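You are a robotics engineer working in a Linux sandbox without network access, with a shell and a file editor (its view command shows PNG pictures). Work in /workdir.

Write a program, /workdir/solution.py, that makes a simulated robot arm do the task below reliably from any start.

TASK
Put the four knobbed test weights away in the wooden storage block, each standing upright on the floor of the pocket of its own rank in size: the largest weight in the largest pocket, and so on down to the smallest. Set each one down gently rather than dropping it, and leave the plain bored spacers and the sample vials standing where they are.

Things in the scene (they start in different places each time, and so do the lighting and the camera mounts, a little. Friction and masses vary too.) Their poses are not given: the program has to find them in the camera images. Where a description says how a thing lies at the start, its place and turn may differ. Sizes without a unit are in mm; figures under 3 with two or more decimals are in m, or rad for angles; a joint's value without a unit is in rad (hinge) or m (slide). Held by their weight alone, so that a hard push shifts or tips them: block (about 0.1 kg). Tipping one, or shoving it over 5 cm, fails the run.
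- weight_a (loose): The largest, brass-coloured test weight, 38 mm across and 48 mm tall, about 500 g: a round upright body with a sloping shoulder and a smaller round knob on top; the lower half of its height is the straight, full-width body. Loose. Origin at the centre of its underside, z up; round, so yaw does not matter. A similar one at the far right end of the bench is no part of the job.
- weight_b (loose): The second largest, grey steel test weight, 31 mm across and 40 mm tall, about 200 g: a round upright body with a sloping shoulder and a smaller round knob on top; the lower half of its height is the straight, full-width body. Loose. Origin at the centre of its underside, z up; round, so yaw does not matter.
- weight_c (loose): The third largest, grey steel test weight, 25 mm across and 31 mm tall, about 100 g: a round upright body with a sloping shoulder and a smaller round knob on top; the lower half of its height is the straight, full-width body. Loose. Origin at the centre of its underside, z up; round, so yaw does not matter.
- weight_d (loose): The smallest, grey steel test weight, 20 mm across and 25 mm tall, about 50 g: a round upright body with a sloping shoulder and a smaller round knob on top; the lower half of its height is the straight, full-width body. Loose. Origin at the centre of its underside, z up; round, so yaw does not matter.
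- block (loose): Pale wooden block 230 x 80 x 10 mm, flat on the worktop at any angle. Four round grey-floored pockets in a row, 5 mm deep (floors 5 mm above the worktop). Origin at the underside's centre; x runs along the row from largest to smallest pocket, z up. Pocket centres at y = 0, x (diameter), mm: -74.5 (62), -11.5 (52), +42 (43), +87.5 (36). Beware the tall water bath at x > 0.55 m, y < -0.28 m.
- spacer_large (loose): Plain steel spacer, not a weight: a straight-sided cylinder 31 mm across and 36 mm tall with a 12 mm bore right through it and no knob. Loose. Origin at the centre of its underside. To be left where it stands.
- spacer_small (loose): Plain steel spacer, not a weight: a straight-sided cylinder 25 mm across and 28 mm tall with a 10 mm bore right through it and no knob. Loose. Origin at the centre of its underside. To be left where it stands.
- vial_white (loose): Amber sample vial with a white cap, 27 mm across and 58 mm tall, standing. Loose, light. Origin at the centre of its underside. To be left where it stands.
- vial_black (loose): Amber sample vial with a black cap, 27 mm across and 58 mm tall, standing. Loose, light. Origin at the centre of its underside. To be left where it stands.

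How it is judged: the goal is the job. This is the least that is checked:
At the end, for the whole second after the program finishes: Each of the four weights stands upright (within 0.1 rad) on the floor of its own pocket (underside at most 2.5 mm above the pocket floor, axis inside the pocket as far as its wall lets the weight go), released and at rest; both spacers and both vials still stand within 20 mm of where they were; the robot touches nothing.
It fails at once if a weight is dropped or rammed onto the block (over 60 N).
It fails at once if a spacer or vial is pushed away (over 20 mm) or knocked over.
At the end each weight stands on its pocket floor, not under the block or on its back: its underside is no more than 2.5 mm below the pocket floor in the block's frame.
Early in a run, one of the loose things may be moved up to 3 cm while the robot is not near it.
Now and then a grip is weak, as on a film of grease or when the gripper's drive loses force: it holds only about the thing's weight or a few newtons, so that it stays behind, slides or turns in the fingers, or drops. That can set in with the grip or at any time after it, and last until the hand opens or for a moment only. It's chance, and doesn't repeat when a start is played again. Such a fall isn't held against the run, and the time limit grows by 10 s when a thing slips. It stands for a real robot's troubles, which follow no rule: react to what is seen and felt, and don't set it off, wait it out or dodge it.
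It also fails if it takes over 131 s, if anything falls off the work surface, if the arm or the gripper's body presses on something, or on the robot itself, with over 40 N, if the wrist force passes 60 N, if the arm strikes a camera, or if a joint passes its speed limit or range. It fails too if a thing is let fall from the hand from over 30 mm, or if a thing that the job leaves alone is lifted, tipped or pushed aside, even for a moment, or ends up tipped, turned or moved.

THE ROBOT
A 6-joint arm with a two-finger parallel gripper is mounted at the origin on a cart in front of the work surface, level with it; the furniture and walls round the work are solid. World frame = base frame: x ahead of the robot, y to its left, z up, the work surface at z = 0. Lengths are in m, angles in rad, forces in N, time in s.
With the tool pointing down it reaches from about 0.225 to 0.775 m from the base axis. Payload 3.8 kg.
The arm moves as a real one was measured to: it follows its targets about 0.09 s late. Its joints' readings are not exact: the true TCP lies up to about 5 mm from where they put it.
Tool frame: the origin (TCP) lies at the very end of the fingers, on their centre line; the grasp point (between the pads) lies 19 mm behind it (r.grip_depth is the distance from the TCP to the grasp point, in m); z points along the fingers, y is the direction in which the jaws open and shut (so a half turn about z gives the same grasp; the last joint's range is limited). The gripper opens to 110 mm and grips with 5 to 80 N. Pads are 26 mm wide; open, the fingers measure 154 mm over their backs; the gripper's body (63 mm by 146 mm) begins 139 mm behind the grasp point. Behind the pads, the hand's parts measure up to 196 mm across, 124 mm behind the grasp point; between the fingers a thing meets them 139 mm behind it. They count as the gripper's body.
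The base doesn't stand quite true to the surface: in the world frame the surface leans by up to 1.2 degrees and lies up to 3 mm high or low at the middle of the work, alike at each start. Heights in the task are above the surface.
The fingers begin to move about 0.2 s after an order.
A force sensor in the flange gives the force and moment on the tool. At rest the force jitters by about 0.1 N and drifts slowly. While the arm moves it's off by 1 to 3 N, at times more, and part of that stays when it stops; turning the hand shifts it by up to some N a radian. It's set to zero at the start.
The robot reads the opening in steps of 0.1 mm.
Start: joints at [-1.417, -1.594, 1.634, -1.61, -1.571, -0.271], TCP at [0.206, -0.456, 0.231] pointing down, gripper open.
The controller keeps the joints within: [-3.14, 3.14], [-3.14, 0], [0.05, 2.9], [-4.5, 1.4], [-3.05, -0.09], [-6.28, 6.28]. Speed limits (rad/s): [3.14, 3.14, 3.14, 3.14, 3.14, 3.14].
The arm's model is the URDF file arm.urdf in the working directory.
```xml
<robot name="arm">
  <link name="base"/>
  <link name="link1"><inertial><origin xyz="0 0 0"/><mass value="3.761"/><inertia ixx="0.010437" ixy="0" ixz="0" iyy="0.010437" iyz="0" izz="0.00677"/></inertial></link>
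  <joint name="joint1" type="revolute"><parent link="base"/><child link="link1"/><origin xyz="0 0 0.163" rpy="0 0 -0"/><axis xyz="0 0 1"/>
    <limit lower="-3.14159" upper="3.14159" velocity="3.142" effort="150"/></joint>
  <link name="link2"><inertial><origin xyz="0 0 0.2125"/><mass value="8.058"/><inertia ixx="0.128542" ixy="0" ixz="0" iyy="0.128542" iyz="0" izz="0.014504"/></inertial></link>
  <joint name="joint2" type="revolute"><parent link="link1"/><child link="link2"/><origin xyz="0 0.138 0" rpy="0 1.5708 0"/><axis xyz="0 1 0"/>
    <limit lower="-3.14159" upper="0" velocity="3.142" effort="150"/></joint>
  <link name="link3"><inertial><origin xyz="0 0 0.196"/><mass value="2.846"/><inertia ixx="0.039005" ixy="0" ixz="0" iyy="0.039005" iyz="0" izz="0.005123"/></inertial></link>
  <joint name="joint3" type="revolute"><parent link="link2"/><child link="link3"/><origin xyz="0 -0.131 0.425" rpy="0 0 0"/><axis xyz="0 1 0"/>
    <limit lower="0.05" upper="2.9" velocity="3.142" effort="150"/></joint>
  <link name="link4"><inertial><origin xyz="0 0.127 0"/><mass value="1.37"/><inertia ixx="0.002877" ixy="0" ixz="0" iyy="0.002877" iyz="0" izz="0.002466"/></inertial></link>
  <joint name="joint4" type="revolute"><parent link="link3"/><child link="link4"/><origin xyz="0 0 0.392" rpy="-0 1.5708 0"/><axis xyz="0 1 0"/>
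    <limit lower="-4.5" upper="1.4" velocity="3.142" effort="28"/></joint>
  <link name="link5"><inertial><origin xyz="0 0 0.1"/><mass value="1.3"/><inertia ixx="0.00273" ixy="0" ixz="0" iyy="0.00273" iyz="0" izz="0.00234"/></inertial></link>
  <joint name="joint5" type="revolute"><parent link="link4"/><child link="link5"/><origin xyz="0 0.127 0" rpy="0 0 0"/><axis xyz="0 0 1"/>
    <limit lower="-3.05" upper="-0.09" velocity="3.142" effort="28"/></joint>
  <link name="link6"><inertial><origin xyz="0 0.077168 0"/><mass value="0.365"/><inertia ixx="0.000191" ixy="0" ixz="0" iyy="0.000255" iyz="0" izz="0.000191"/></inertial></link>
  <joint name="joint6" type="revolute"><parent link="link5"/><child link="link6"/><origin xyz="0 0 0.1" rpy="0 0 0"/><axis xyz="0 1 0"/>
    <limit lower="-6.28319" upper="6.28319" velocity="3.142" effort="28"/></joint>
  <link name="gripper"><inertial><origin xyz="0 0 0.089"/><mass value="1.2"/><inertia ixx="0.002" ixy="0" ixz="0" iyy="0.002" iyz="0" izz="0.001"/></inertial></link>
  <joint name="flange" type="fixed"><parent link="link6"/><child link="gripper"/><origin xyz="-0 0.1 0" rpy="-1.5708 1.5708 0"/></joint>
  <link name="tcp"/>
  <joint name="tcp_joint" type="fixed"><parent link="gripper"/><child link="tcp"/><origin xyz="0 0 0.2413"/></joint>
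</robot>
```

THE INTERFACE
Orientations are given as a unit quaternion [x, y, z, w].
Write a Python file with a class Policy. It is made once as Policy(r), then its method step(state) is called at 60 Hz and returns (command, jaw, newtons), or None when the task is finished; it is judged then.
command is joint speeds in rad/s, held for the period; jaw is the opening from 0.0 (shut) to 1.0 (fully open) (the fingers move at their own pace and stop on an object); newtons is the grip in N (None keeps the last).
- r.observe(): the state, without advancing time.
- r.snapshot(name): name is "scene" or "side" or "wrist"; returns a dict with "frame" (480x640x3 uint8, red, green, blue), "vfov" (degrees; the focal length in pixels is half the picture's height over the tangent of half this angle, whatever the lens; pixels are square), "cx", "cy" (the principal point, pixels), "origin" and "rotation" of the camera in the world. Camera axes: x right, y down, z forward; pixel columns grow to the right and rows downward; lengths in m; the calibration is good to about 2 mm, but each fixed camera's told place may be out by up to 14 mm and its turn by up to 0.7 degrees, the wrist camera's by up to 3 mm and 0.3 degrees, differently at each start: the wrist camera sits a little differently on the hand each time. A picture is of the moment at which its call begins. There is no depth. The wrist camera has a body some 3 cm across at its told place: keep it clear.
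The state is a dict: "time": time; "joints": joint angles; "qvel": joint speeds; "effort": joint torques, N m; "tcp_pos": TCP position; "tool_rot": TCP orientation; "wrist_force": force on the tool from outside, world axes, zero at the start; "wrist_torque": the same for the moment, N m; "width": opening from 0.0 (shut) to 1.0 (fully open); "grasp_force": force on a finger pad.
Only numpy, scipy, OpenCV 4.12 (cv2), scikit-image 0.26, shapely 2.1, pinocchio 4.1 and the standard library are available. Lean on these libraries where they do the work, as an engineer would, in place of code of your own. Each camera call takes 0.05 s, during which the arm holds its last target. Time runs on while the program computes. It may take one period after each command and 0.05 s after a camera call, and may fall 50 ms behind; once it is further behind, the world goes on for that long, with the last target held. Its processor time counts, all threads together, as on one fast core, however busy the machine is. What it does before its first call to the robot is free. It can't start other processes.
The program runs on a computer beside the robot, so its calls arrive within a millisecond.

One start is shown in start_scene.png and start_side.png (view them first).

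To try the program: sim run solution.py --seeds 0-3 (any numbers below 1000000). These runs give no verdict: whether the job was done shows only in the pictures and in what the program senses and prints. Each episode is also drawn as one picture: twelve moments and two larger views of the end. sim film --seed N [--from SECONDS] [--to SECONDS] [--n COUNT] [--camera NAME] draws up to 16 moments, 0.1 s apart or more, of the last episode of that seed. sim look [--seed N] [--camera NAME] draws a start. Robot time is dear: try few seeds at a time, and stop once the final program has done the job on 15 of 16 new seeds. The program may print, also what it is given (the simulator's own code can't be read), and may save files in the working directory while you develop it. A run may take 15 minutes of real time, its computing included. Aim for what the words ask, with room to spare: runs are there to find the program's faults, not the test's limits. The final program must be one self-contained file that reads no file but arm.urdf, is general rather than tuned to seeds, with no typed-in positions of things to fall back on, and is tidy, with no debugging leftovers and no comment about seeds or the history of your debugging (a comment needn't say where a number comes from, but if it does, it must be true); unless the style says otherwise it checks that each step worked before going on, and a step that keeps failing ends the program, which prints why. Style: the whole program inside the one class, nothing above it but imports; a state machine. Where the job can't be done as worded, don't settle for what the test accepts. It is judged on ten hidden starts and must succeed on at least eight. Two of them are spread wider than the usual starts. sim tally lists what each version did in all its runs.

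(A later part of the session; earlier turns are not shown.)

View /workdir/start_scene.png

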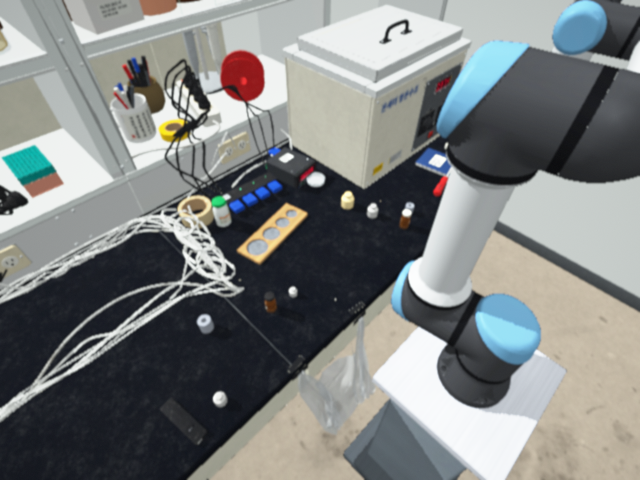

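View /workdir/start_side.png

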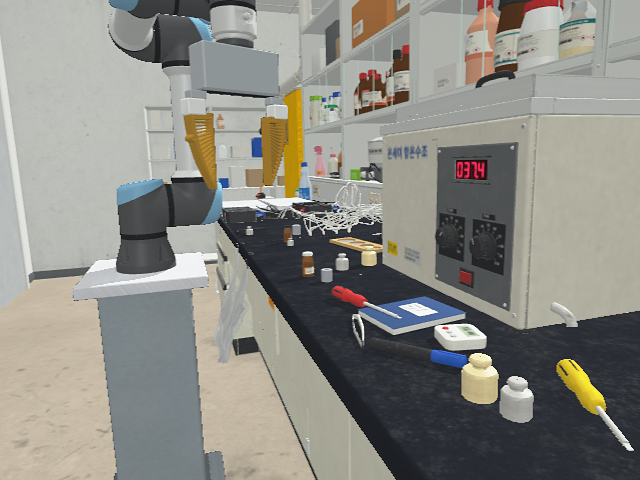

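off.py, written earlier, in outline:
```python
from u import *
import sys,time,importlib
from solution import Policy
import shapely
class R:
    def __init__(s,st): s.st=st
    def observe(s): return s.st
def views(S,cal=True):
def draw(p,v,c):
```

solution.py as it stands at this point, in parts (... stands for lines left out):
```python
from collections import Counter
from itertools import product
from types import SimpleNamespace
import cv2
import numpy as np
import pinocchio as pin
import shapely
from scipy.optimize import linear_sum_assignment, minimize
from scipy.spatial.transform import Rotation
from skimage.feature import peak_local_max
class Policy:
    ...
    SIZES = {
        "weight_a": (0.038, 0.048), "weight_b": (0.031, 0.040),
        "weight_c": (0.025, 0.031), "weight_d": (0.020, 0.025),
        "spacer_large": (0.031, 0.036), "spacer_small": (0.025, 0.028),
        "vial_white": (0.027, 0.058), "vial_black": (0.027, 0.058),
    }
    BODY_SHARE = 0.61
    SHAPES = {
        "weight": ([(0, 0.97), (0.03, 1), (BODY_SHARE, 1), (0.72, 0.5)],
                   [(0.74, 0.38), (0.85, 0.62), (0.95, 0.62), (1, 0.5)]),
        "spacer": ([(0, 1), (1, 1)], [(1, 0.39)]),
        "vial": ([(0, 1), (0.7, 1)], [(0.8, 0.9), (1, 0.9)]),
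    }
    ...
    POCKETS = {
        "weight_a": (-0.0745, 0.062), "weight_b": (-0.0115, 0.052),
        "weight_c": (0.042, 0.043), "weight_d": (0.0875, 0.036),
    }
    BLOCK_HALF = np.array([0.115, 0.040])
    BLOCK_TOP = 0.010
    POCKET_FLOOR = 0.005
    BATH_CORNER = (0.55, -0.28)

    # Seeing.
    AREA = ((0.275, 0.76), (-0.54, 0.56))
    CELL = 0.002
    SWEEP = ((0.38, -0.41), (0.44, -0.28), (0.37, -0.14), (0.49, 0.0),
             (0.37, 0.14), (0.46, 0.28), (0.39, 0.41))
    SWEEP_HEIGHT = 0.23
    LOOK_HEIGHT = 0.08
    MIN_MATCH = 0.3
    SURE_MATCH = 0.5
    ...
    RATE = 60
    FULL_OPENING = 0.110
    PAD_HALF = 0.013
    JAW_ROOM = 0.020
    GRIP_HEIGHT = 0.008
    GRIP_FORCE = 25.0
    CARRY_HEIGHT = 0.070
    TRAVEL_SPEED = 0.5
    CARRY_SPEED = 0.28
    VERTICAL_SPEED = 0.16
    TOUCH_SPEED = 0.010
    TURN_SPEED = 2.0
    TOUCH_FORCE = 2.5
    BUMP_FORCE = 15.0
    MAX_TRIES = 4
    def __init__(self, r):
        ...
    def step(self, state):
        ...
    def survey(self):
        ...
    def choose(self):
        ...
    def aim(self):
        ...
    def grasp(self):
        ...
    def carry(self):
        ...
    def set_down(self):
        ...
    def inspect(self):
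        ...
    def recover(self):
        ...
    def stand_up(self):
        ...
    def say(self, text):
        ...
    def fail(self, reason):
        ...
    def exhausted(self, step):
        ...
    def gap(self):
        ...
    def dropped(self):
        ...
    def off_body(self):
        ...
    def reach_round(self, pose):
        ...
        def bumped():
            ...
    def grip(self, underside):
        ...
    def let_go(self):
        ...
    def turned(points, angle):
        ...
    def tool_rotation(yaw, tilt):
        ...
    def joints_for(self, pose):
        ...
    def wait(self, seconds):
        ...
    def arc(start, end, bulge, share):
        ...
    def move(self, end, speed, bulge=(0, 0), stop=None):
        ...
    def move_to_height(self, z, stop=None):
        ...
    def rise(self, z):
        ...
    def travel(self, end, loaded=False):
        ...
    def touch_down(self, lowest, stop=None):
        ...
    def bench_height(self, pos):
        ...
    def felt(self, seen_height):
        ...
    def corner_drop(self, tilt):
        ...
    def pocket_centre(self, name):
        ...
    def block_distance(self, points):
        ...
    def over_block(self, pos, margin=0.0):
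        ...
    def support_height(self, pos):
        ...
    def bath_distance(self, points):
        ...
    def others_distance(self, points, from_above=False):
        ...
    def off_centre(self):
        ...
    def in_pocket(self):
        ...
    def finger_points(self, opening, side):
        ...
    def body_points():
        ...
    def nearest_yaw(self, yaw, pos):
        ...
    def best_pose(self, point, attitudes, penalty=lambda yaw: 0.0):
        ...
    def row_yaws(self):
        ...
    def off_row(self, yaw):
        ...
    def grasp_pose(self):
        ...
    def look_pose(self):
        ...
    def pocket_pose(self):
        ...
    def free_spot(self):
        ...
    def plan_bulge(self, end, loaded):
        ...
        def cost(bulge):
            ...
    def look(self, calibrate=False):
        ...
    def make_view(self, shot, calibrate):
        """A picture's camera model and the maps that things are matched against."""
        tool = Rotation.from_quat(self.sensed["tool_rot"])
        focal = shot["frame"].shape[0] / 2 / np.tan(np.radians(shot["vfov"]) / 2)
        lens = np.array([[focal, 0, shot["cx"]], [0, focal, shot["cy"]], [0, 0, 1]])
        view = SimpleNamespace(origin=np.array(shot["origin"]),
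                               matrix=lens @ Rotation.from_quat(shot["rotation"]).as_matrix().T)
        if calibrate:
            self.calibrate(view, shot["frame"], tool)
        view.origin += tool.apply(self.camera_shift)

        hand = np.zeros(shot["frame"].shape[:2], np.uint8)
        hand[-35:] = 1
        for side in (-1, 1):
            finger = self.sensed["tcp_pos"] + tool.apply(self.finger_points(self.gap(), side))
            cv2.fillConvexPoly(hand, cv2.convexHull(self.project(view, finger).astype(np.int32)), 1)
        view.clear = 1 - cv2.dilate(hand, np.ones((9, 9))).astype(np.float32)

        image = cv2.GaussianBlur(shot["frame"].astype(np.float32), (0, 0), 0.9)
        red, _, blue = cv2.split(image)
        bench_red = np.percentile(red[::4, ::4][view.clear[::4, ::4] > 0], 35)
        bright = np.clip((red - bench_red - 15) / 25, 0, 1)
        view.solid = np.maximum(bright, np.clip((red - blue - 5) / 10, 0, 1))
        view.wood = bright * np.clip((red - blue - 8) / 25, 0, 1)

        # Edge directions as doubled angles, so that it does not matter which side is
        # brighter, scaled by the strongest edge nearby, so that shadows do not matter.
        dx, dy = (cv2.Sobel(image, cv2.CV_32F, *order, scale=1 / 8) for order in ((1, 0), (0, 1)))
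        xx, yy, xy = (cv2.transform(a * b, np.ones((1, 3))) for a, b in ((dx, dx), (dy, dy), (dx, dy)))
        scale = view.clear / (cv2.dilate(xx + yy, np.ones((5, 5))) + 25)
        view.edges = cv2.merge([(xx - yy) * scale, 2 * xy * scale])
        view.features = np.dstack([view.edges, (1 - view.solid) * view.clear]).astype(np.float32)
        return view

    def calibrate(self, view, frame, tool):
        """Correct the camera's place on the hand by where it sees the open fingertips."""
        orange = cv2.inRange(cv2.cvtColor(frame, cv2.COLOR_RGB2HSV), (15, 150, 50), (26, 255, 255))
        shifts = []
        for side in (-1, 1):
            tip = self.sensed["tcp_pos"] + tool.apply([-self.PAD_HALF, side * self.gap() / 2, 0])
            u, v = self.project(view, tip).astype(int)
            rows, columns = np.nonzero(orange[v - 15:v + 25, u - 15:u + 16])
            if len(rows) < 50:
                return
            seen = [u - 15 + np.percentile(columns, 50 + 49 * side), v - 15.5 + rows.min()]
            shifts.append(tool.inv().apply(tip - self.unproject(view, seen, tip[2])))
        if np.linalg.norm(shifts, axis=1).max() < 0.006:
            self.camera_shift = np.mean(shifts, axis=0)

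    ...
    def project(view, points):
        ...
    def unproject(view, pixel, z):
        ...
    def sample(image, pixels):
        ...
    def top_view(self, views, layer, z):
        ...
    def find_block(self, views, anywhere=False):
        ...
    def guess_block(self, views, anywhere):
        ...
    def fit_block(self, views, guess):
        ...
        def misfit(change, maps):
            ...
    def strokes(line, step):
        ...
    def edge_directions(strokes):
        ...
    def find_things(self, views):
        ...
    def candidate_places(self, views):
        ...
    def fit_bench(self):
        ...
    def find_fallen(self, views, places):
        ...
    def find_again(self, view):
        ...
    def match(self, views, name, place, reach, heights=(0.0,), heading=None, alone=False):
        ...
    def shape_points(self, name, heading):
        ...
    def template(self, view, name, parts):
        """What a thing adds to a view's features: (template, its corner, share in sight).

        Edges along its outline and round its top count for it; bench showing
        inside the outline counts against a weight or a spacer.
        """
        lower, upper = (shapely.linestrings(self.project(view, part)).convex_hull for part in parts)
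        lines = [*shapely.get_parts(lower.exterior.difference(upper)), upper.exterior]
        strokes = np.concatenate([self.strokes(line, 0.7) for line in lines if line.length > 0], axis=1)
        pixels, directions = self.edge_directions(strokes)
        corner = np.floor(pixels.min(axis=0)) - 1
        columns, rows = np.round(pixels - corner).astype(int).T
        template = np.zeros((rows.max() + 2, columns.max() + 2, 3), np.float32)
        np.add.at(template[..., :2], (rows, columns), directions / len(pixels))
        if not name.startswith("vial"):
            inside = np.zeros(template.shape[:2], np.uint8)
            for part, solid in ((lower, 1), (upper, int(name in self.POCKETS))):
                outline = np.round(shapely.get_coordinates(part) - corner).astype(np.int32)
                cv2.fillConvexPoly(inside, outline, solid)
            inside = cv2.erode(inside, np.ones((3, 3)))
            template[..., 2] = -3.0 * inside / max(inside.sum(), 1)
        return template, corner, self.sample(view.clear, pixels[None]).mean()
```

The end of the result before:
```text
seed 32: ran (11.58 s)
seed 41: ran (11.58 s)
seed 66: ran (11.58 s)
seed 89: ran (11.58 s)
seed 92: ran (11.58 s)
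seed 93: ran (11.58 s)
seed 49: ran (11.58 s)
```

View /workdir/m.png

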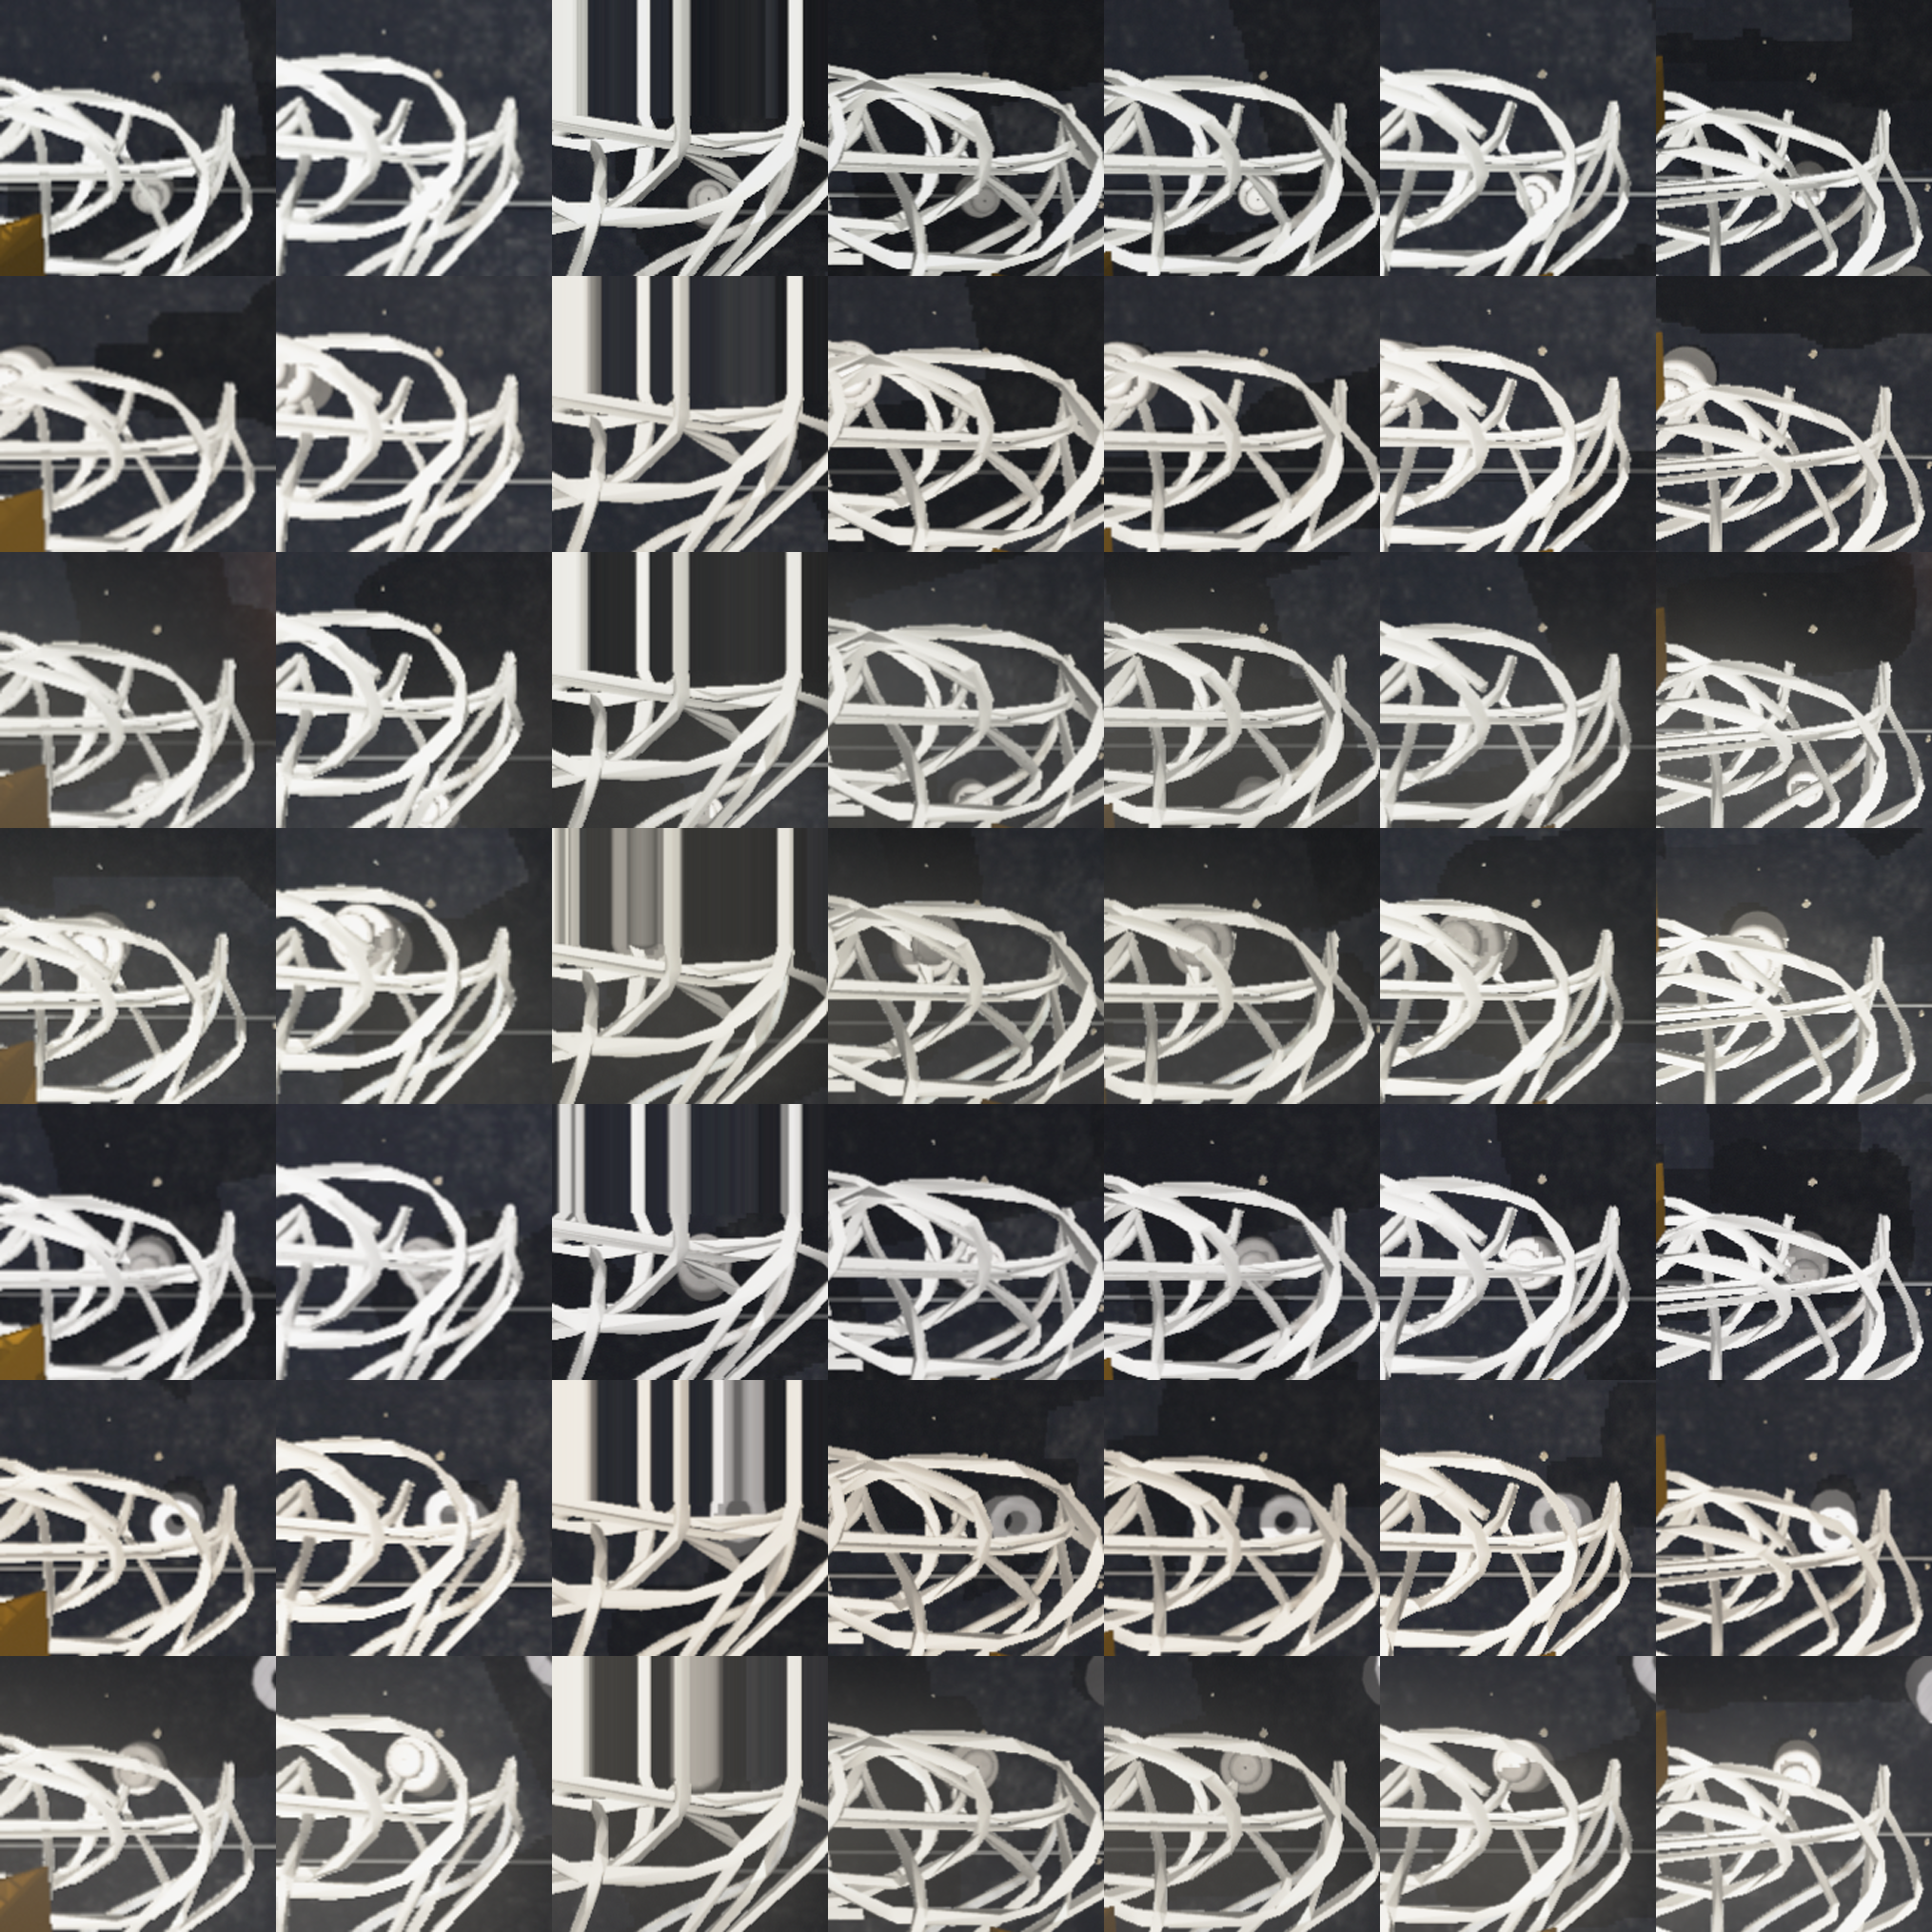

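```bash
cd /workdir; cat > ed.py <<'E'
def edit(*pairs):
    s=open('solution.py').read()
    for a,b in zip(pairs[::2],pairs[1::2]):
        if isinstance(a,tuple):
            assert s.count(a[0])==1,a[0]
            i=s.index(a[0]);j=s.index(a[1],i) if a[1] else len(s);s=s[:i]+b+s[j:]
        else:
            assert s.count(a)==1,(s.count(a),a);s=s.replace(a,b)
    open('solution.py','w').write(s)
E
python3 - <<'E'
from ed import edit
edit(("        image = cv2.GaussianBlur(shot","        # Edge directions"),
'''        image = cv2.GaussianBlur(shot["frame"].astype(np.float32), (0, 0), self.SIG)
        red, green, blue = cv2.split(image)
        bright = np.clip((self.above_bench(np.minimum(red, green)) - 14) / 12, 0, 1)
        vivid = np.clip((red - 1.35 * green - 5) / 8, 0, 1)
        view.solid = np.maximum(bright, vivid)
        view.wood = bright * np.clip((red - blue - 8) / 25, 0, 1)

''',
"np.ones((5, 5))) + 25)","np.ones((self.WIN, self.WIN))) + self.EPS)",
"(1 - view.solid) * view.clear]).astype(np.float32)\n        return view\n",
'''not_metal]).astype(np.float32)
        return view

    @staticmethod
    def above_bench(grey):
        """How much brighter each pixel is than the bench near it, glow included."""
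        small = cv2.resize(grey, None, fx=0.25, fy=0.25, interpolation=cv2.INTER_AREA)
        ground = cv2.morphologyEx(small, cv2.MORPH_OPEN, np.ones((15, 15)))
        is_bench = (ground < np.percentile(small, 25) + 55).astype(np.float32) + 1e-6
        level = cv2.GaussianBlur(ground * is_bench, (0, 0), 6) / cv2.GaussianBlur(is_bench, (0, 0), 6)
        return grey - cv2.resize(level, grey.shape[::-1])
''',
"        view.features = np","        not_metal = (1 - bright * (1 - vivid)) * view.clear\n        view.features = np",
"AREA = ((0.275, 0.76), (-0.54, 0.56))","AREA = ((0.296, 0.76), (-0.53, 0.56))\n    SIG=.9;WIN=5;EPS=25;INNER=1.;DARK=3.",
("        lines = [*shapely.get_parts","        corner = np.floor"),
'''        lines = [*shapely.get_parts(lower.exterior.difference(upper)), upper.exterior]
        strokes = np.concatenate([self.strokes(line, 0.7) for line in lines if line.length > 0], axis=1)
        pixels, directions = self.edge_directions(strokes)
        worth = np.where(shapely.contains_xy(lower.buffer(-0.5), pixels), self.INNER, 1.0)
''',
"directions / len(pixels))","directions * worth[:, None] / worth.sum())",
"-3.0 * inside","-self.DARK * inside")
E
cat > ex.py <<'E'
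from off import *
from itertools import product
from multiprocessing import Pool
F=sorted(glob.glob('d/cab*'))
def run(a):
    f,par,sel=a
    for k,v in par.items(): setattr(Policy,k,v)
    S,L=pickle.load(open(f,'rb'));p,V=views(S);V=[V[i] for i in sel];out=''
    for n in list(p.SIZES)[1:6]:
        M=[p.match(V,n,np.array([x,y,-.003]),.02,(-.003,-.0015,0,.0015,.003)) for x,y in product(np.arange(.54,.67,.04),np.arange(.2,.33,.04))]
        M.sort(key=lambda m:-m.score);m=M[0];o=[k for k in M if np.linalg.norm(k.pos-m.pos)>.02][0]
        out+=' | %s %.2f/%.2f %s'%(n[0]+n[7],m.score,o.score,(m.pos*1000).round().astype(int))
    return f[5:7]+out
if __name__=='__main__':
  for par,sel in eval(sys.argv[1]):
    print(par,sel)
    with Pool(4) as P: print('\n'.join(P.map(run,[(f,par,sel) for f in F])))
E
OMP_NUM_THREADS=1 python3 ex.py "[({},range(8,13)),(dict(SIG=.7,WIN=3,INNER=.5,DARK=5),range(8,13)),(dict(SIG=.7,WIN=5,INNER=.5,DARK=5),range(8,13)),(dict(SIG=.7,WIN=3,INNER=.5,DARK=5),range(8))]"
python3 -c "
from off import *
rows=[]
for f in ['d/cab32.pkl','d/cab49.pkl','d/cab93.pkl']:
    S,L=pickle.load(open(f,'rb'));p,V=views(S)
    rows.append(np.hstack([x for i in (3,10) for x in (S[i]['frame'][...,::-1],cv2.cvtColor((V[i].features[...,2]*255).astype('u1'),8))]))
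cv2.imwrite('m.png',np.vstack(rows))"
```

View /workdir/m.png

```text
{} range(8, 13)
32 | wb -0.21/-0.23 [633 230   0] | wc -0.16/-0.17 [561 266  -6] | wd 0.21/-0.10 [562 268  -3] | sl -0.19/-0.22 [636 230   0] | ss -0.10/-0.21 [632 231   0]
41 | wb 0.15/-0.40 [626 222  -2] | wc 0.08/-0.40 [630 220  -5] | wd 0.08/-0.29 [626 227   0] | sl 0.06/-0.35 [627 223  -3] | ss 0.08/-0.13 [624 223  -5]
49 | wb -0.23/-0.25 [633 228   0] | wc -0.18/-0.21 [630 231   0] | wd 0.13/-0.13 [564 294  -3] | sl -0.22/-0.27 [634 230   0] | ss -0.10/-0.23 [631 231   0]
66 | wb 0.15/-0.20 [589 230  -3] | wc 0.12/-0.16 [592 231   0] | wd 0.12/-0.08 [592 228  -3] | sl 0.04/-0.20 [588 230  -3] | ss 0.12/-0.08 [591 231  -6]
89 | wb -0.20/-0.24 [633 230   0] | wc 0.16/-0.16 [565 250  -2] | wd 0.12/-0.09 [564 248  -3] | sl -0.18/-0.21 [633 230   0] | ss 0.04/-0.08 [565 250  -2]
92 | wb -0.11/-0.20 [548 245  -6] | wc 0.12/-0.16 [548 242  -5] | wd 0.07/-0.10 [548 239  -6] | sl -0.18/-0.23 [634 231   0] | ss 0.29/-0.07 [550 242  -6]
93 | wb -0.23/-0.27 [632 229   0] | wc 0.21/-0.19 [568 228  -6] | wd 0.17/-0.14 [566 229   0] | sl -0.22/-0.28 [634 231   0] | ss -0.01/-0.09 [568 227  -6]
{'SIG': 0.7, 'WIN': 3, 'INNER': 0.5, 'DARK': 5} range(8, 13)
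multiprocessing.pool.RemoteTraceback: 
"""
Traceback (most recent call last):
  File "/workdir/ex.py", line 10, in run
    M=[p.match(V,n,np.array([x,y,-.003]),.02,(-.003,-.0015,0,.0015,.003)) for x,y in product(np.arange(.54,.67,.04),np.arange(.2,.33,.04))]
       ~~~~~~~^^^^^^^^^^^^^^^^^^^^^^^^^^^^^^^^^^^^^^^^^^^^^^^^^^^^^^^^^^^
  File "/workdir/solution.py", line 868, in match
    template, corner, visible = self.template(view, name, [place + part for part in parts])
                                ~~~~~~~~~~~~~^^^^^^^^^^^^^^^^^^^^^^^^^^^^^^^^^^^^^^^^^^^^^^
  File "/workdir/solution.py", line 916, in template
    template[..., 2] = -self.DARK * inside / max(inside.sum(), 1)
                       ~~~~~~~~~~~^~~~~~~~
OverflowError: Python integer -5 out of bounds for uint8
"""

The above exception was the direct cause of the following exception:

Traceback (most recent call last):
  File "/workdir/ex.py", line 17, in <module>
    with Pool(4) as P: print('\n'.join(P.map(run,[(f,par,sel) for f in F])))
                                       ~~~~~^^^^^^^^^^^^^^^^^^^^^^^^^^^^^^
OverflowError: Python integer -5 out of bounds for uint8
```

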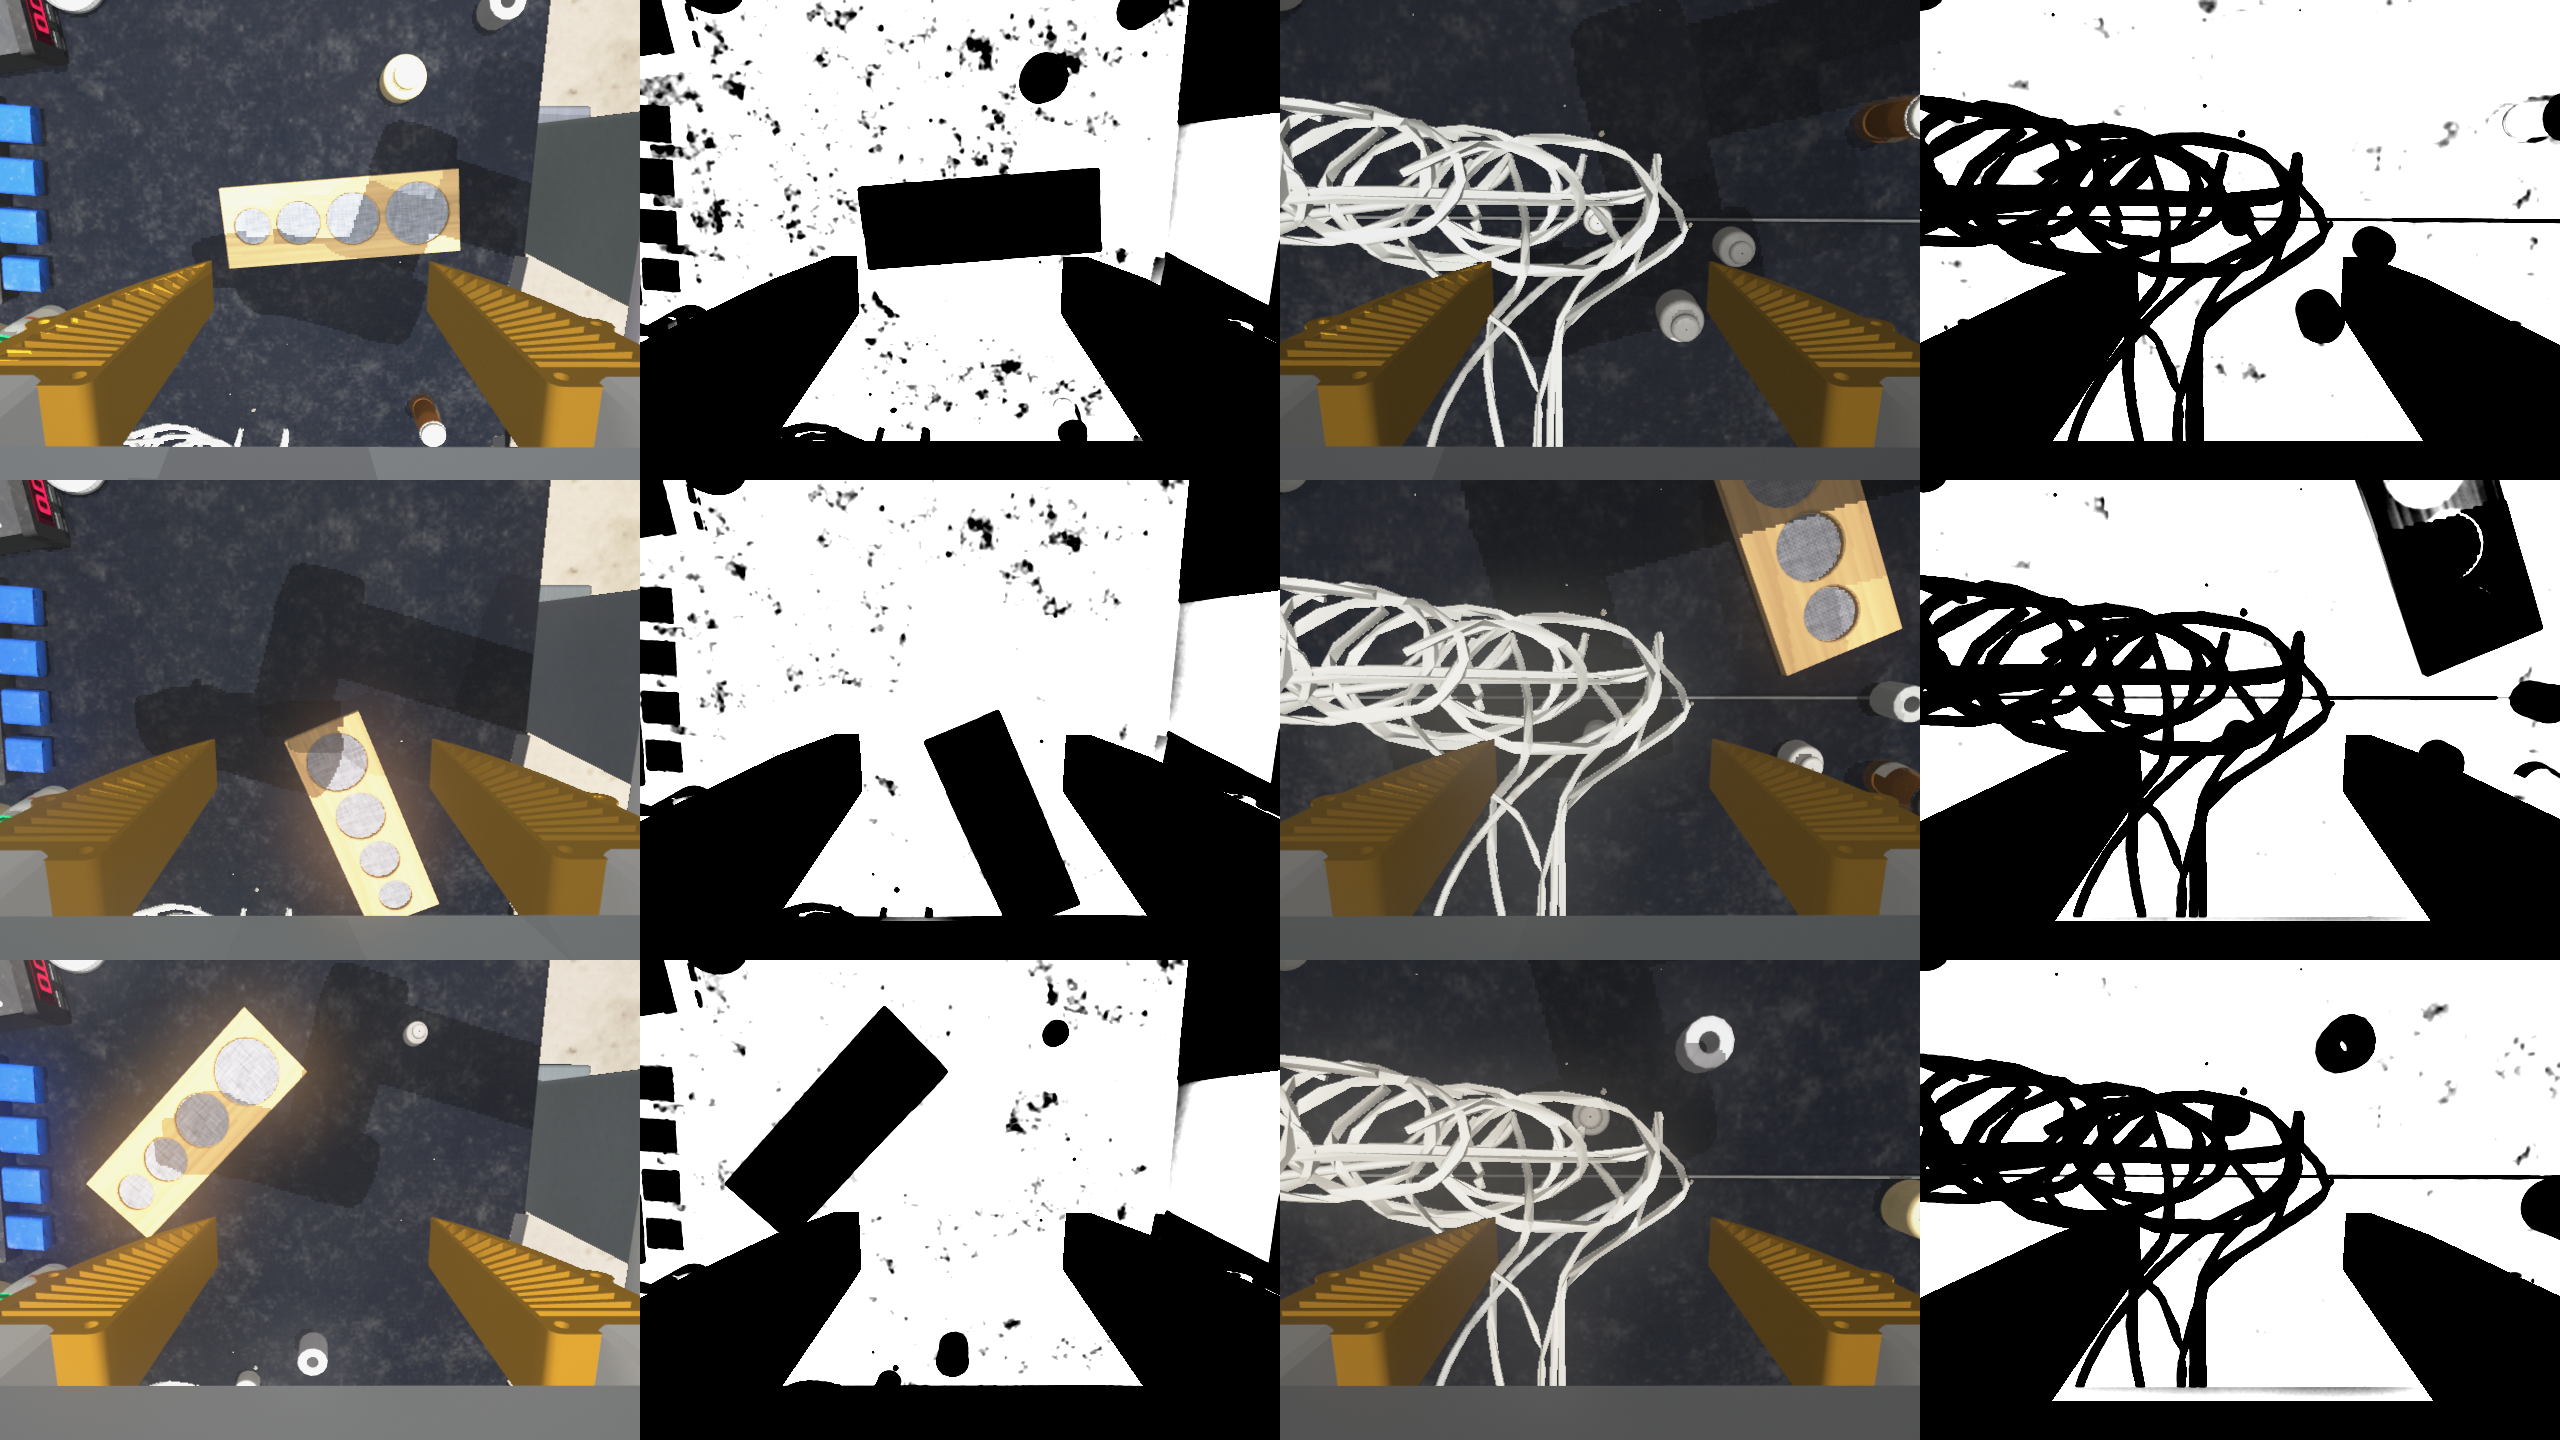

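```bash
cd /workdir; export OMP_NUM_THREADS=1; python3 - <<'E'
from ed import edit
edit("hand[-35:] = 1","hand[-80:] = 1",
"green)) - 14) / 12","green)) - 18) / 14",
("        is_bench = (ground","    def calibrate"),'''        limit = np.percentile(small, 25) + 50
        is_bench = (ground < limit).astype(np.float32) + 1e-6
        level = cv2.GaussianBlur(ground * is_bench, (0, 0), 6) / cv2.GaussianBlur(is_bench, (0, 0), 6)
        return grey - cv2.resize(np.minimum(level, limit), grey.shape[::-1])

''')
E
python3 ex.py "[(dict(SIG=.7,WIN=3,INNER=.5,DARK=3.),range(8,13)),(dict(SIG=.7,WIN=5,INNER=.5,DARK=3.),range(8,13)),(dict(SIG=.7,WIN=3,INNER=.5,DARK=3.),range(8))]"
python3 -c "
from off import *
Policy.SIG=.7;Policy.WIN=3;Policy.INNER=.5
for f in sorted(glob.glob('d/cab*')):
    S,L=pickle.load(open(f,'rb'));c=S[0];T=Ro.from_quat(c['st']['tool_rot']);print(f,(T.inv().apply(c['origin']-c['st']['tcp_pos'])*1000).round(2),(T.inv()*Ro.from_quat(c['rotation'])).as_rotvec(degrees=True).round(2));survey(S[:8])
"
```

```text
{'SIG': 0.7, 'WIN': 3, 'INNER': 0.5, 'DARK': 3.0} range(8, 13)
32 | wb -0.25/-0.28 [633 230   0] | wc -0.18/-0.19 [560 266  -6] | wd 0.25/-0.17 [562 268  -3] | sl -0.21/-0.28 [636 230   0] | ss -0.12/-0.26 [632 231   0]
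41 | wb 0.15/-0.46 [626 222  -2] | wc 0.10/-0.46 [627 219  -5] | wd 0.11/-0.36 [628 228  -3] | sl 0.06/-0.42 [628 222  -5] | ss 0.10/-0.32 [623 221  -2]
49 | wb -0.27/-0.29 [633 230   0] | wc -0.13/-0.20 [563 297  -2] | wd 0.14/-0.18 [564 294  -3] | sl -0.24/-0.31 [634 230   0] | ss -0.13/-0.25 [632 231   0]
66 | wb 0.18/-0.23 [589 230  -3] | wc 0.14/-0.16 [592 230   0] | wd 0.15/-0.13 [592 228  -3] | sl 0.04/-0.21 [588 230  -3] | ss 0.14/-0.08 [591 231  -6]
89 | wb -0.24/-0.28 [635 232   0] | wc 0.20/-0.18 [565 250  -2] | wd 0.15/-0.16 [564 248  -2] | sl -0.20/-0.25 [636 231   0] | ss 0.05/-0.10 [565 250  -2]
92 | wb -0.14/-0.22 [546 244  -6] | wc 0.15/-0.17 [549 242  -6] | wd 0.08/-0.15 [551 239   0] | sl -0.19/-0.27 [634 231   0] | ss 0.28/-0.08 [549 242  -6]
93 | wb -0.25/-0.32 [634 231   0] | wc 0.25/-0.19 [568 228  -6] | wd 0.21/-0.19 [566 229   0] | sl -0.23/-0.32 [634 231   0] | ss -0.01/-0.11 [568 227  -5]
{'SIG': 0.7, 'WIN': 5, 'INNER': 0.5, 'DARK': 3.0} range(8, 13)
32 | wb -0.26/-0.29 [633 230   0] | wc -0.20/-0.21 [630 230   0] | wd 0.22/-0.15 [562 268  -3] | sl -0.23/-0.28 [636 230   0] | ss -0.13/-0.28 [632 231   0]
41 | wb 0.15/-0.46 [626 222  -2] | wc 0.09/-0.47 [627 219  -5] | wd 0.09/-0.36 [626 227   0] | sl 0.05/-0.42 [628 222  -2] | ss 0.08/-0.32 [624 223  -5]
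49 | wb -0.27/-0.30 [633 228   0] | wc -0.14/-0.22 [563 297  -2] | wd 0.12/-0.19 [564 294  -3] | sl -0.25/-0.32 [634 230   0] | ss -0.14/-0.26 [631 231   0]
66 | wb 0.16/-0.24 [589 230  -3] | wc 0.12/-0.18 [592 230   0] | wd 0.13/-0.12 [592 228  -3] | sl 0.02/-0.23 [588 230  -3] | ss 0.12/-0.10 [591 231  -6]
89 | wb -0.25/-0.29 [633 230   0] | wc 0.17/-0.19 [565 250  -2] | wd 0.13/-0.16 [564 248  -2] | sl -0.22/-0.25 [636 231   0] | ss 0.03/-0.11 [565 250  -2]
92 | wb -0.15/-0.24 [546 244  -6] | wc 0.12/-0.19 [549 242  -5] | wd 0.06/-0.14 [551 239   0] | sl -0.21/-0.28 [634 231   0] | ss 0.25/-0.10 [549 242  -6]
93 | wb -0.27/-0.32 [634 231   0] | wc 0.21/-0.22 [568 228  -6] | wd 0.19/-0.19 [566 229   0] | sl -0.25/-0.33 [634 231   0] | ss -0.03/-0.12 [568 227  -5]
{'SIG': 0.7, 'WIN': 3, 'INNER': 0.5, 'DARK': 3.0} range(0, 8)
32 | wb -0.25/-0.27 [640 233  -6] | wc -0.12/-0.23 [630 277   0] | wd 0.20/0.07 [564 268  -3] | sl -0.08/-0.34 [637 233  -3] | ss -0.01/-0.18 [639 237  -3]
41 | wb 0.15/-0.28 [626 223  -2] | wc 0.17/-0.14 [632 222   0] | wd 0.18/0.06 [633 220  -6] | sl 0.10/-0.21 [639 234   0] | ss 0.17/0.12 [639 238  -2]
49 | wb -0.26/-0.30 [641 235   0] | wc -0.13/-0.16 [560 293   0] | wd 0.19/0.04 [565 294  -2] | sl -0.10/-0.29 [637 234  -6] | ss -0.04/-0.20 [639 237  -5]
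66 | wb 0.26/-0.27 [590 230  -5] | wc 0.19/-0.13 [589 227   0] | wd 0.18/0.04 [591 224   0] | sl 0.11/-0.10 [590 230  -5] | ss 0.20/-0.05 [588 228  -3]
89 | wb -0.14/-0.24 [568 253  -5] | wc 0.21/-0.21 [565 251  -5] | wd 0.22/-0.09 [564 248   0] | sl -0.09/-0.28 [640 235  -6] | ss 0.13/-0.02 [566 252  -6]
92 | wb -0.02/-0.23 [550 244  -5] | wc 0.23/-0.15 [550 240  -3] | wd 0.16/0.07 [548 239   0] | sl -0.11/-0.26 [637 234  -6] | ss 0.34/-0.03 [550 241  -6]
93 | wb -0.26/-0.31 [641 234   0] | wc 0.31/-0.17 [569 228  -5] | wd 0.38/0.02 [572 227  -3] | sl -0.13/-0.30 [637 234  -6] | ss -0.04/-0.05 [639 237  -5]
d/cab32.pkl [ -67.85    0.23 -221.17] [ -9.36   9.23 -89.72]
shift [-0.1987 -1.1684  0.    ] block [ 0.4705 -0.0025 -0.0008  0.0838] 0.62 bench [-0.0064 -0.0112  0.0021] t [0.0952 0.4309 1.3343]
36
[-0.63  0.49  0.4   0.29  0.07  0.38  0.31  0.31] [ 0.5045  0.336  -0.0038] ['weight_b']
[-0.99 -0.31  0.33  0.19 -0.64  0.53  0.24  0.24] [ 0.3242 -0.3033  0.0037] ['spacer_small']
[-1.16 -0.45  0.5   0.41 -0.79  0.2   0.28  0.28] [ 0.47    0.286  -0.0008] ['weight_c']
[-0.19  0.29  0.21  0.18  0.45  0.23  0.3   0.3 ] [ 0.3375 -0.1922  0.0037] ['spacer_large']
[-1.2  -0.67 -0.55 -0.33 -0.91 -0.61  0.42  0.42] [ 0.378   0.2025 -0.0008] ['vial_black']
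[0.51 0.35 0.27 0.24 0.37 0.31 0.31 0.31] [ 0.418  -0.1318  0.0007] ['weight_a']
[0.23 0.22 0.15 0.11 0.18 0.15 0.13 0.13] [ 0.6993 -0.2273  0.0112] []
[-1.79 -1.21 -0.73 -0.75 -1.49 -0.82  0.42  0.42] [ 0.422  -0.3429 -0.0023] ['vial_white']
[-0.33 -0.28 -0.34 -0.08 -0.13 -0.09  0.22  0.22] [0.6318 0.2304 0.0067] []
d/cab41.pkl [ -67.85    0.23 -221.17] [ -9.36   9.23 -89.72]
shift [ 0.5891 -0.4199  0.    ] block [ 0.5264  0.0188 -0.0005  3.2532] 0.63 bench [-0.0165 -0.0056  0.008 ] t [0.0617 0.3975 1.1783]
34
[-1.33 -0.45  0.49  0.34 -1.03  0.56  0.23  0.23] [0.3735 0.1947 0.001 ] ['spacer_small']
[-1.03 -0.62 -0.46 -0.45 -0.75 -0.6   0.54  0.54] [ 0.3378 -0.2496  0.004 ] ['vial_black']
[-1.31 -0.48  0.61  0.32 -0.98  0.5   0.25  0.25] [ 0.376 -0.334  0.004] ['weight_c']
[-0.4   0.29  0.05 -0.05  0.63  0.2   0.31  0.31] [ 0.4233 -0.3007  0.0025] ['spacer_large']
[-1.39 -1.01 -0.34  0.46 -1.09 -0.6   0.15  0.15] [ 0.5753 -0.1887  0.0025] ['weight_d']
[0.58 0.38 0.25 0.23 0.37 0.27 0.33 0.33] [ 0.5409  0.1238 -0.002 ] ['weight_a']
[0.23 0.19 0.12 0.12 0.19 0.15 0.12 0.12] [ 0.698  -0.2258  0.0115] []
d/cab49.pkl [ -67.85    0.22 -221.17] [ -9.36   9.23 -89.72]
shift [0.8554 0.1858 0.    ] block [ 0.4454  0.1315 -0.0011  1.9806] 0.65 bench [-0.0096 -0.004   0.004 ] t [0.0637 0.4134 1.3359]
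35
[-0.55  0.63  0.37  0.27  0.39  0.39  0.42  0.42] [ 0.4053 -0.3427  0.0019] ['weight_b']
[-1.24 -0.52  0.4   0.26 -0.96  0.45  0.18  0.18] [ 0.3607  0.27   -0.0011] ['spacer_small']
[-1.33 -0.58  0.59  0.39 -0.98  0.28  0.23  0.23] [ 0.422   0.312  -0.0011] ['weight_c']
[-1.01 -0.4  -0.23 -0.26 -0.54 -0.25  0.55  0.55] [ 0.4425 -0.2578  0.0004] ['vial_white']
[0.62 0.34 0.22 0.16 0.35 0.26 0.29 0.29] [ 0.3304 -0.2773  0.0019] ['weight_a']
[-0.44  0.38  0.14  0.04  0.66  0.26  0.35  0.35] [ 0.4715 -0.3204  0.0004] ['spacer_large']
[0.23 0.2  0.13 0.12 0.19 0.15 0.13 0.13] [ 0.6993 -0.2251  0.0094] []
[-0.36 -0.32 -0.38 -0.12 -0.18 -0.1   0.21  0.21] [0.6311 0.2316 0.0064] []
[-1.86 -1.25 -0.98 -0.6  -1.85 -1.32  0.29  0.29] [ 0.354   0.3267 -0.0056] []
d/cab66.pkl [ -67.85    0.22 -221.17] [ -9.36   9.23 -89.72]
shift [0. 0. 0.] block [ 0.5929 -0.0787 -0.0012  1.9849] 0.62 bench [-0.008   0.0036  0.0038] t [0.0665 0.4181 1.3042]
36
[-1.32 -0.53  0.59  0.39 -0.98  0.44  0.29  0.29] [ 0.4433 -0.382  -0.0012] ['weight_c']
[-1.14 -0.6  -0.37 -0.36 -0.87 -0.51  0.47  0.47] [ 0.5067 -0.2875  0.0003] ['vial_white']
[-1.41 -0.57  0.43  0.24 -1.1   0.48  0.21  0.21] [ 0.4015  0.22   -0.0027] ['spacer_small']
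[-0.56  0.38  0.15  0.02  0.49  0.28  0.37  0.37] [ 0.492   0.3367 -0.0057] ['spacer_large']
[0.65 0.35 0.29 0.19 0.39 0.32 0.31 0.31] [ 0.3544 -0.2571  0.0003] ['weight_a']
[-1.92 -1.41 -0.51  0.5  -1.64 -0.98  0.1   0.1 ] [ 0.4453  0.2615 -0.0042] ['weight_d']
[-0.18  0.24  0.22  0.22  0.05  0.2   0.17  0.17] [ 0.59    0.2302 -0.0042] []
[0.2  0.19 0.12 0.11 0.2  0.15 0.13 0.13] [ 0.702  -0.2258  0.0093] []
[-0.35 -0.32 -0.36 -0.13 -0.17 -0.1   0.22  0.22] [0.6358 0.2316 0.0033] []
d/cab89.pkl [ -67.85    0.22 -221.17] [ -9.36   9.23 -89.72]
shift [-3.0944 -0.4118 -0.0002] block [ 0.5805  0.0039 -0.0021  4.474 ] 0.62 bench [-0.0086 -0.0094  0.0035] t [0.0627 0.4125 1.3501]
36
[-1.23 -0.39  0.45  0.22 -0.93  0.66  0.23  0.23] [ 0.3422 -0.2655  0.0024] ['spacer_small']
[-0.55  0.62  0.4   0.32  0.16  0.36  0.35  0.35] [ 0.3875  0.3067 -0.0021] ['weight_b']
[-0.4   0.42  0.28  0.31  0.56  0.3   0.32  0.32] [ 0.3895  0.1987 -0.0021] ['spacer_large']
[-1.02 -0.4  -0.15  0.13 -0.53 -0.23  0.61  0.61] [ 0.3436 -0.3482  0.0039] ['vial_white']
[0.68 0.37 0.26 0.2  0.38 0.29 0.35 0.35] [ 0.4013 -0.3305  0.0039] ['weight_a']
[-1.76 -1.31 -0.43  0.57 -1.45 -0.89  0.16  0.16] [ 0.5135 -0.1473  0.0009] ['weight_d']
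[0.22 0.21 0.12 0.11 0.18 0.14 0.13 0.13] [ 0.7    -0.226   0.0084] []
[-0.38 -0.11  0.21  0.22 -0.3   0.11  0.1   0.1 ] [0.5633 0.2484 0.0009] []
[-1.57 -1.15 -0.93 -1.07 -1.45 -0.93  0.39  0.39] [ 0.4293  0.3082 -0.0036] ['vial_black']
[-0.34 -0.28 -0.32 -0.07 -0.14 -0.1   0.21  0.21] [0.6325 0.2316 0.0039] []
[-0.95 -1.09 -0.95 -0.74 -0.9  -0.84  0.21  0.21] [0.7224 0.2115 0.0069] []
d/cab92.pkl [ -67.85    0.23 -221.17] [ -9.36   9.23 -89.72]
shift [ 1.8993 -0.1531  0.0001] block [ 0.525   0.003  -0.004   0.1548] 0.64 bench [-0.0118 -0.0091  0.003 ] t [0.0612 0.4039 1.3588]
36
[-1.05 -0.49 -0.4  -0.32 -0.66 -0.49  0.55  0.55] [ 0.3776 -0.2424 -0.001 ] ['vial_white']
[-1.31 -0.44  0.57  0.38 -0.95  0.41  0.28  0.28] [ 0.4433 -0.2707  0.0005] ['weight_c']
[-0.55  0.59  0.4   0.3   0.19  0.4   0.33  0.33] [ 0.4275  0.3858 -0.004 ] ['weight_b']
[-0.27  0.33  0.18  0.12  0.64  0.26  0.36  0.36] [ 0.4958 -0.3075  0.0005] ['spacer_large']
[-1.97 -1.4  -0.46  0.57 -1.64 -1.01  0.13  0.13] [ 0.382   0.2027 -0.004 ] ['weight_d']
[0.57 0.43 0.3  0.27 0.42 0.32 0.39 0.39] [ 0.4613  0.2138 -0.0055] ['weight_a']
[0.22 0.2  0.13 0.12 0.2  0.15 0.13 0.13] [ 0.698  -0.2265  0.008 ] []
[-0.33 -0.31 -0.32 -0.09 -0.14 -0.12  0.22  0.22] [0.6304 0.2316 0.0065] []
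[-1.95 -1.66 -1.4  -1.42 -1.92 -1.63  0.41  0.41] [ 0.4513 -0.212  -0.004 ] ['vial_black']
d/cab93.pkl [ -67.85    0.23 -221.17] [ -9.36   9.23 -89.72]
shift [1.8975 0.101  0.0001] block [ 0.6143 -0.0489 -0.005   0.7942] 0.61 bench [-0.0115 -0.0052  0.002 ] t [0.0637 0.4126 1.2765]
36
[-0.54  0.68  0.44  0.33  0.3   0.44  0.35  0.35] [ 0.3427 -0.3407 -0.0005] ['weight_b']
[-0.51  0.28  0.11 -0.02  0.5   0.25  0.34  0.34] [ 0.4987  0.1833 -0.0035] ['spacer_large']
[-1.23 -0.37  0.41  0.19 -0.88  0.63  0.24  0.24] [ 0.37   -0.2327 -0.0005] ['spacer_small']
[-0.85 -0.07  0.03  0.12 -0.22  0.02  0.61  0.61] [ 0.402  -0.3573 -0.0035] ['vial_white']
[-1.65 -1.15 -0.41  0.55 -1.47 -0.9   0.16  0.16] [ 0.4053 -0.136  -0.002 ] ['weight_d']
[0.52 0.39 0.26 0.17 0.38 0.27 0.31 0.31] [ 0.3424  0.2898 -0.0035] ['weight_a']
[-0.48 -0.3   0.3   0.37 -0.36  0.01  0.17  0.17] [ 0.5709  0.2267 -0.002 ] []
[0.22 0.2  0.12 0.11 0.18 0.14 0.13 0.13] [ 0.7   -0.226  0.007] []
[-0.36 -0.32 -0.33 -0.09 -0.15 -0.08  0.2   0.2 ] [ 0.6331  0.2316 -0.0005] []
```

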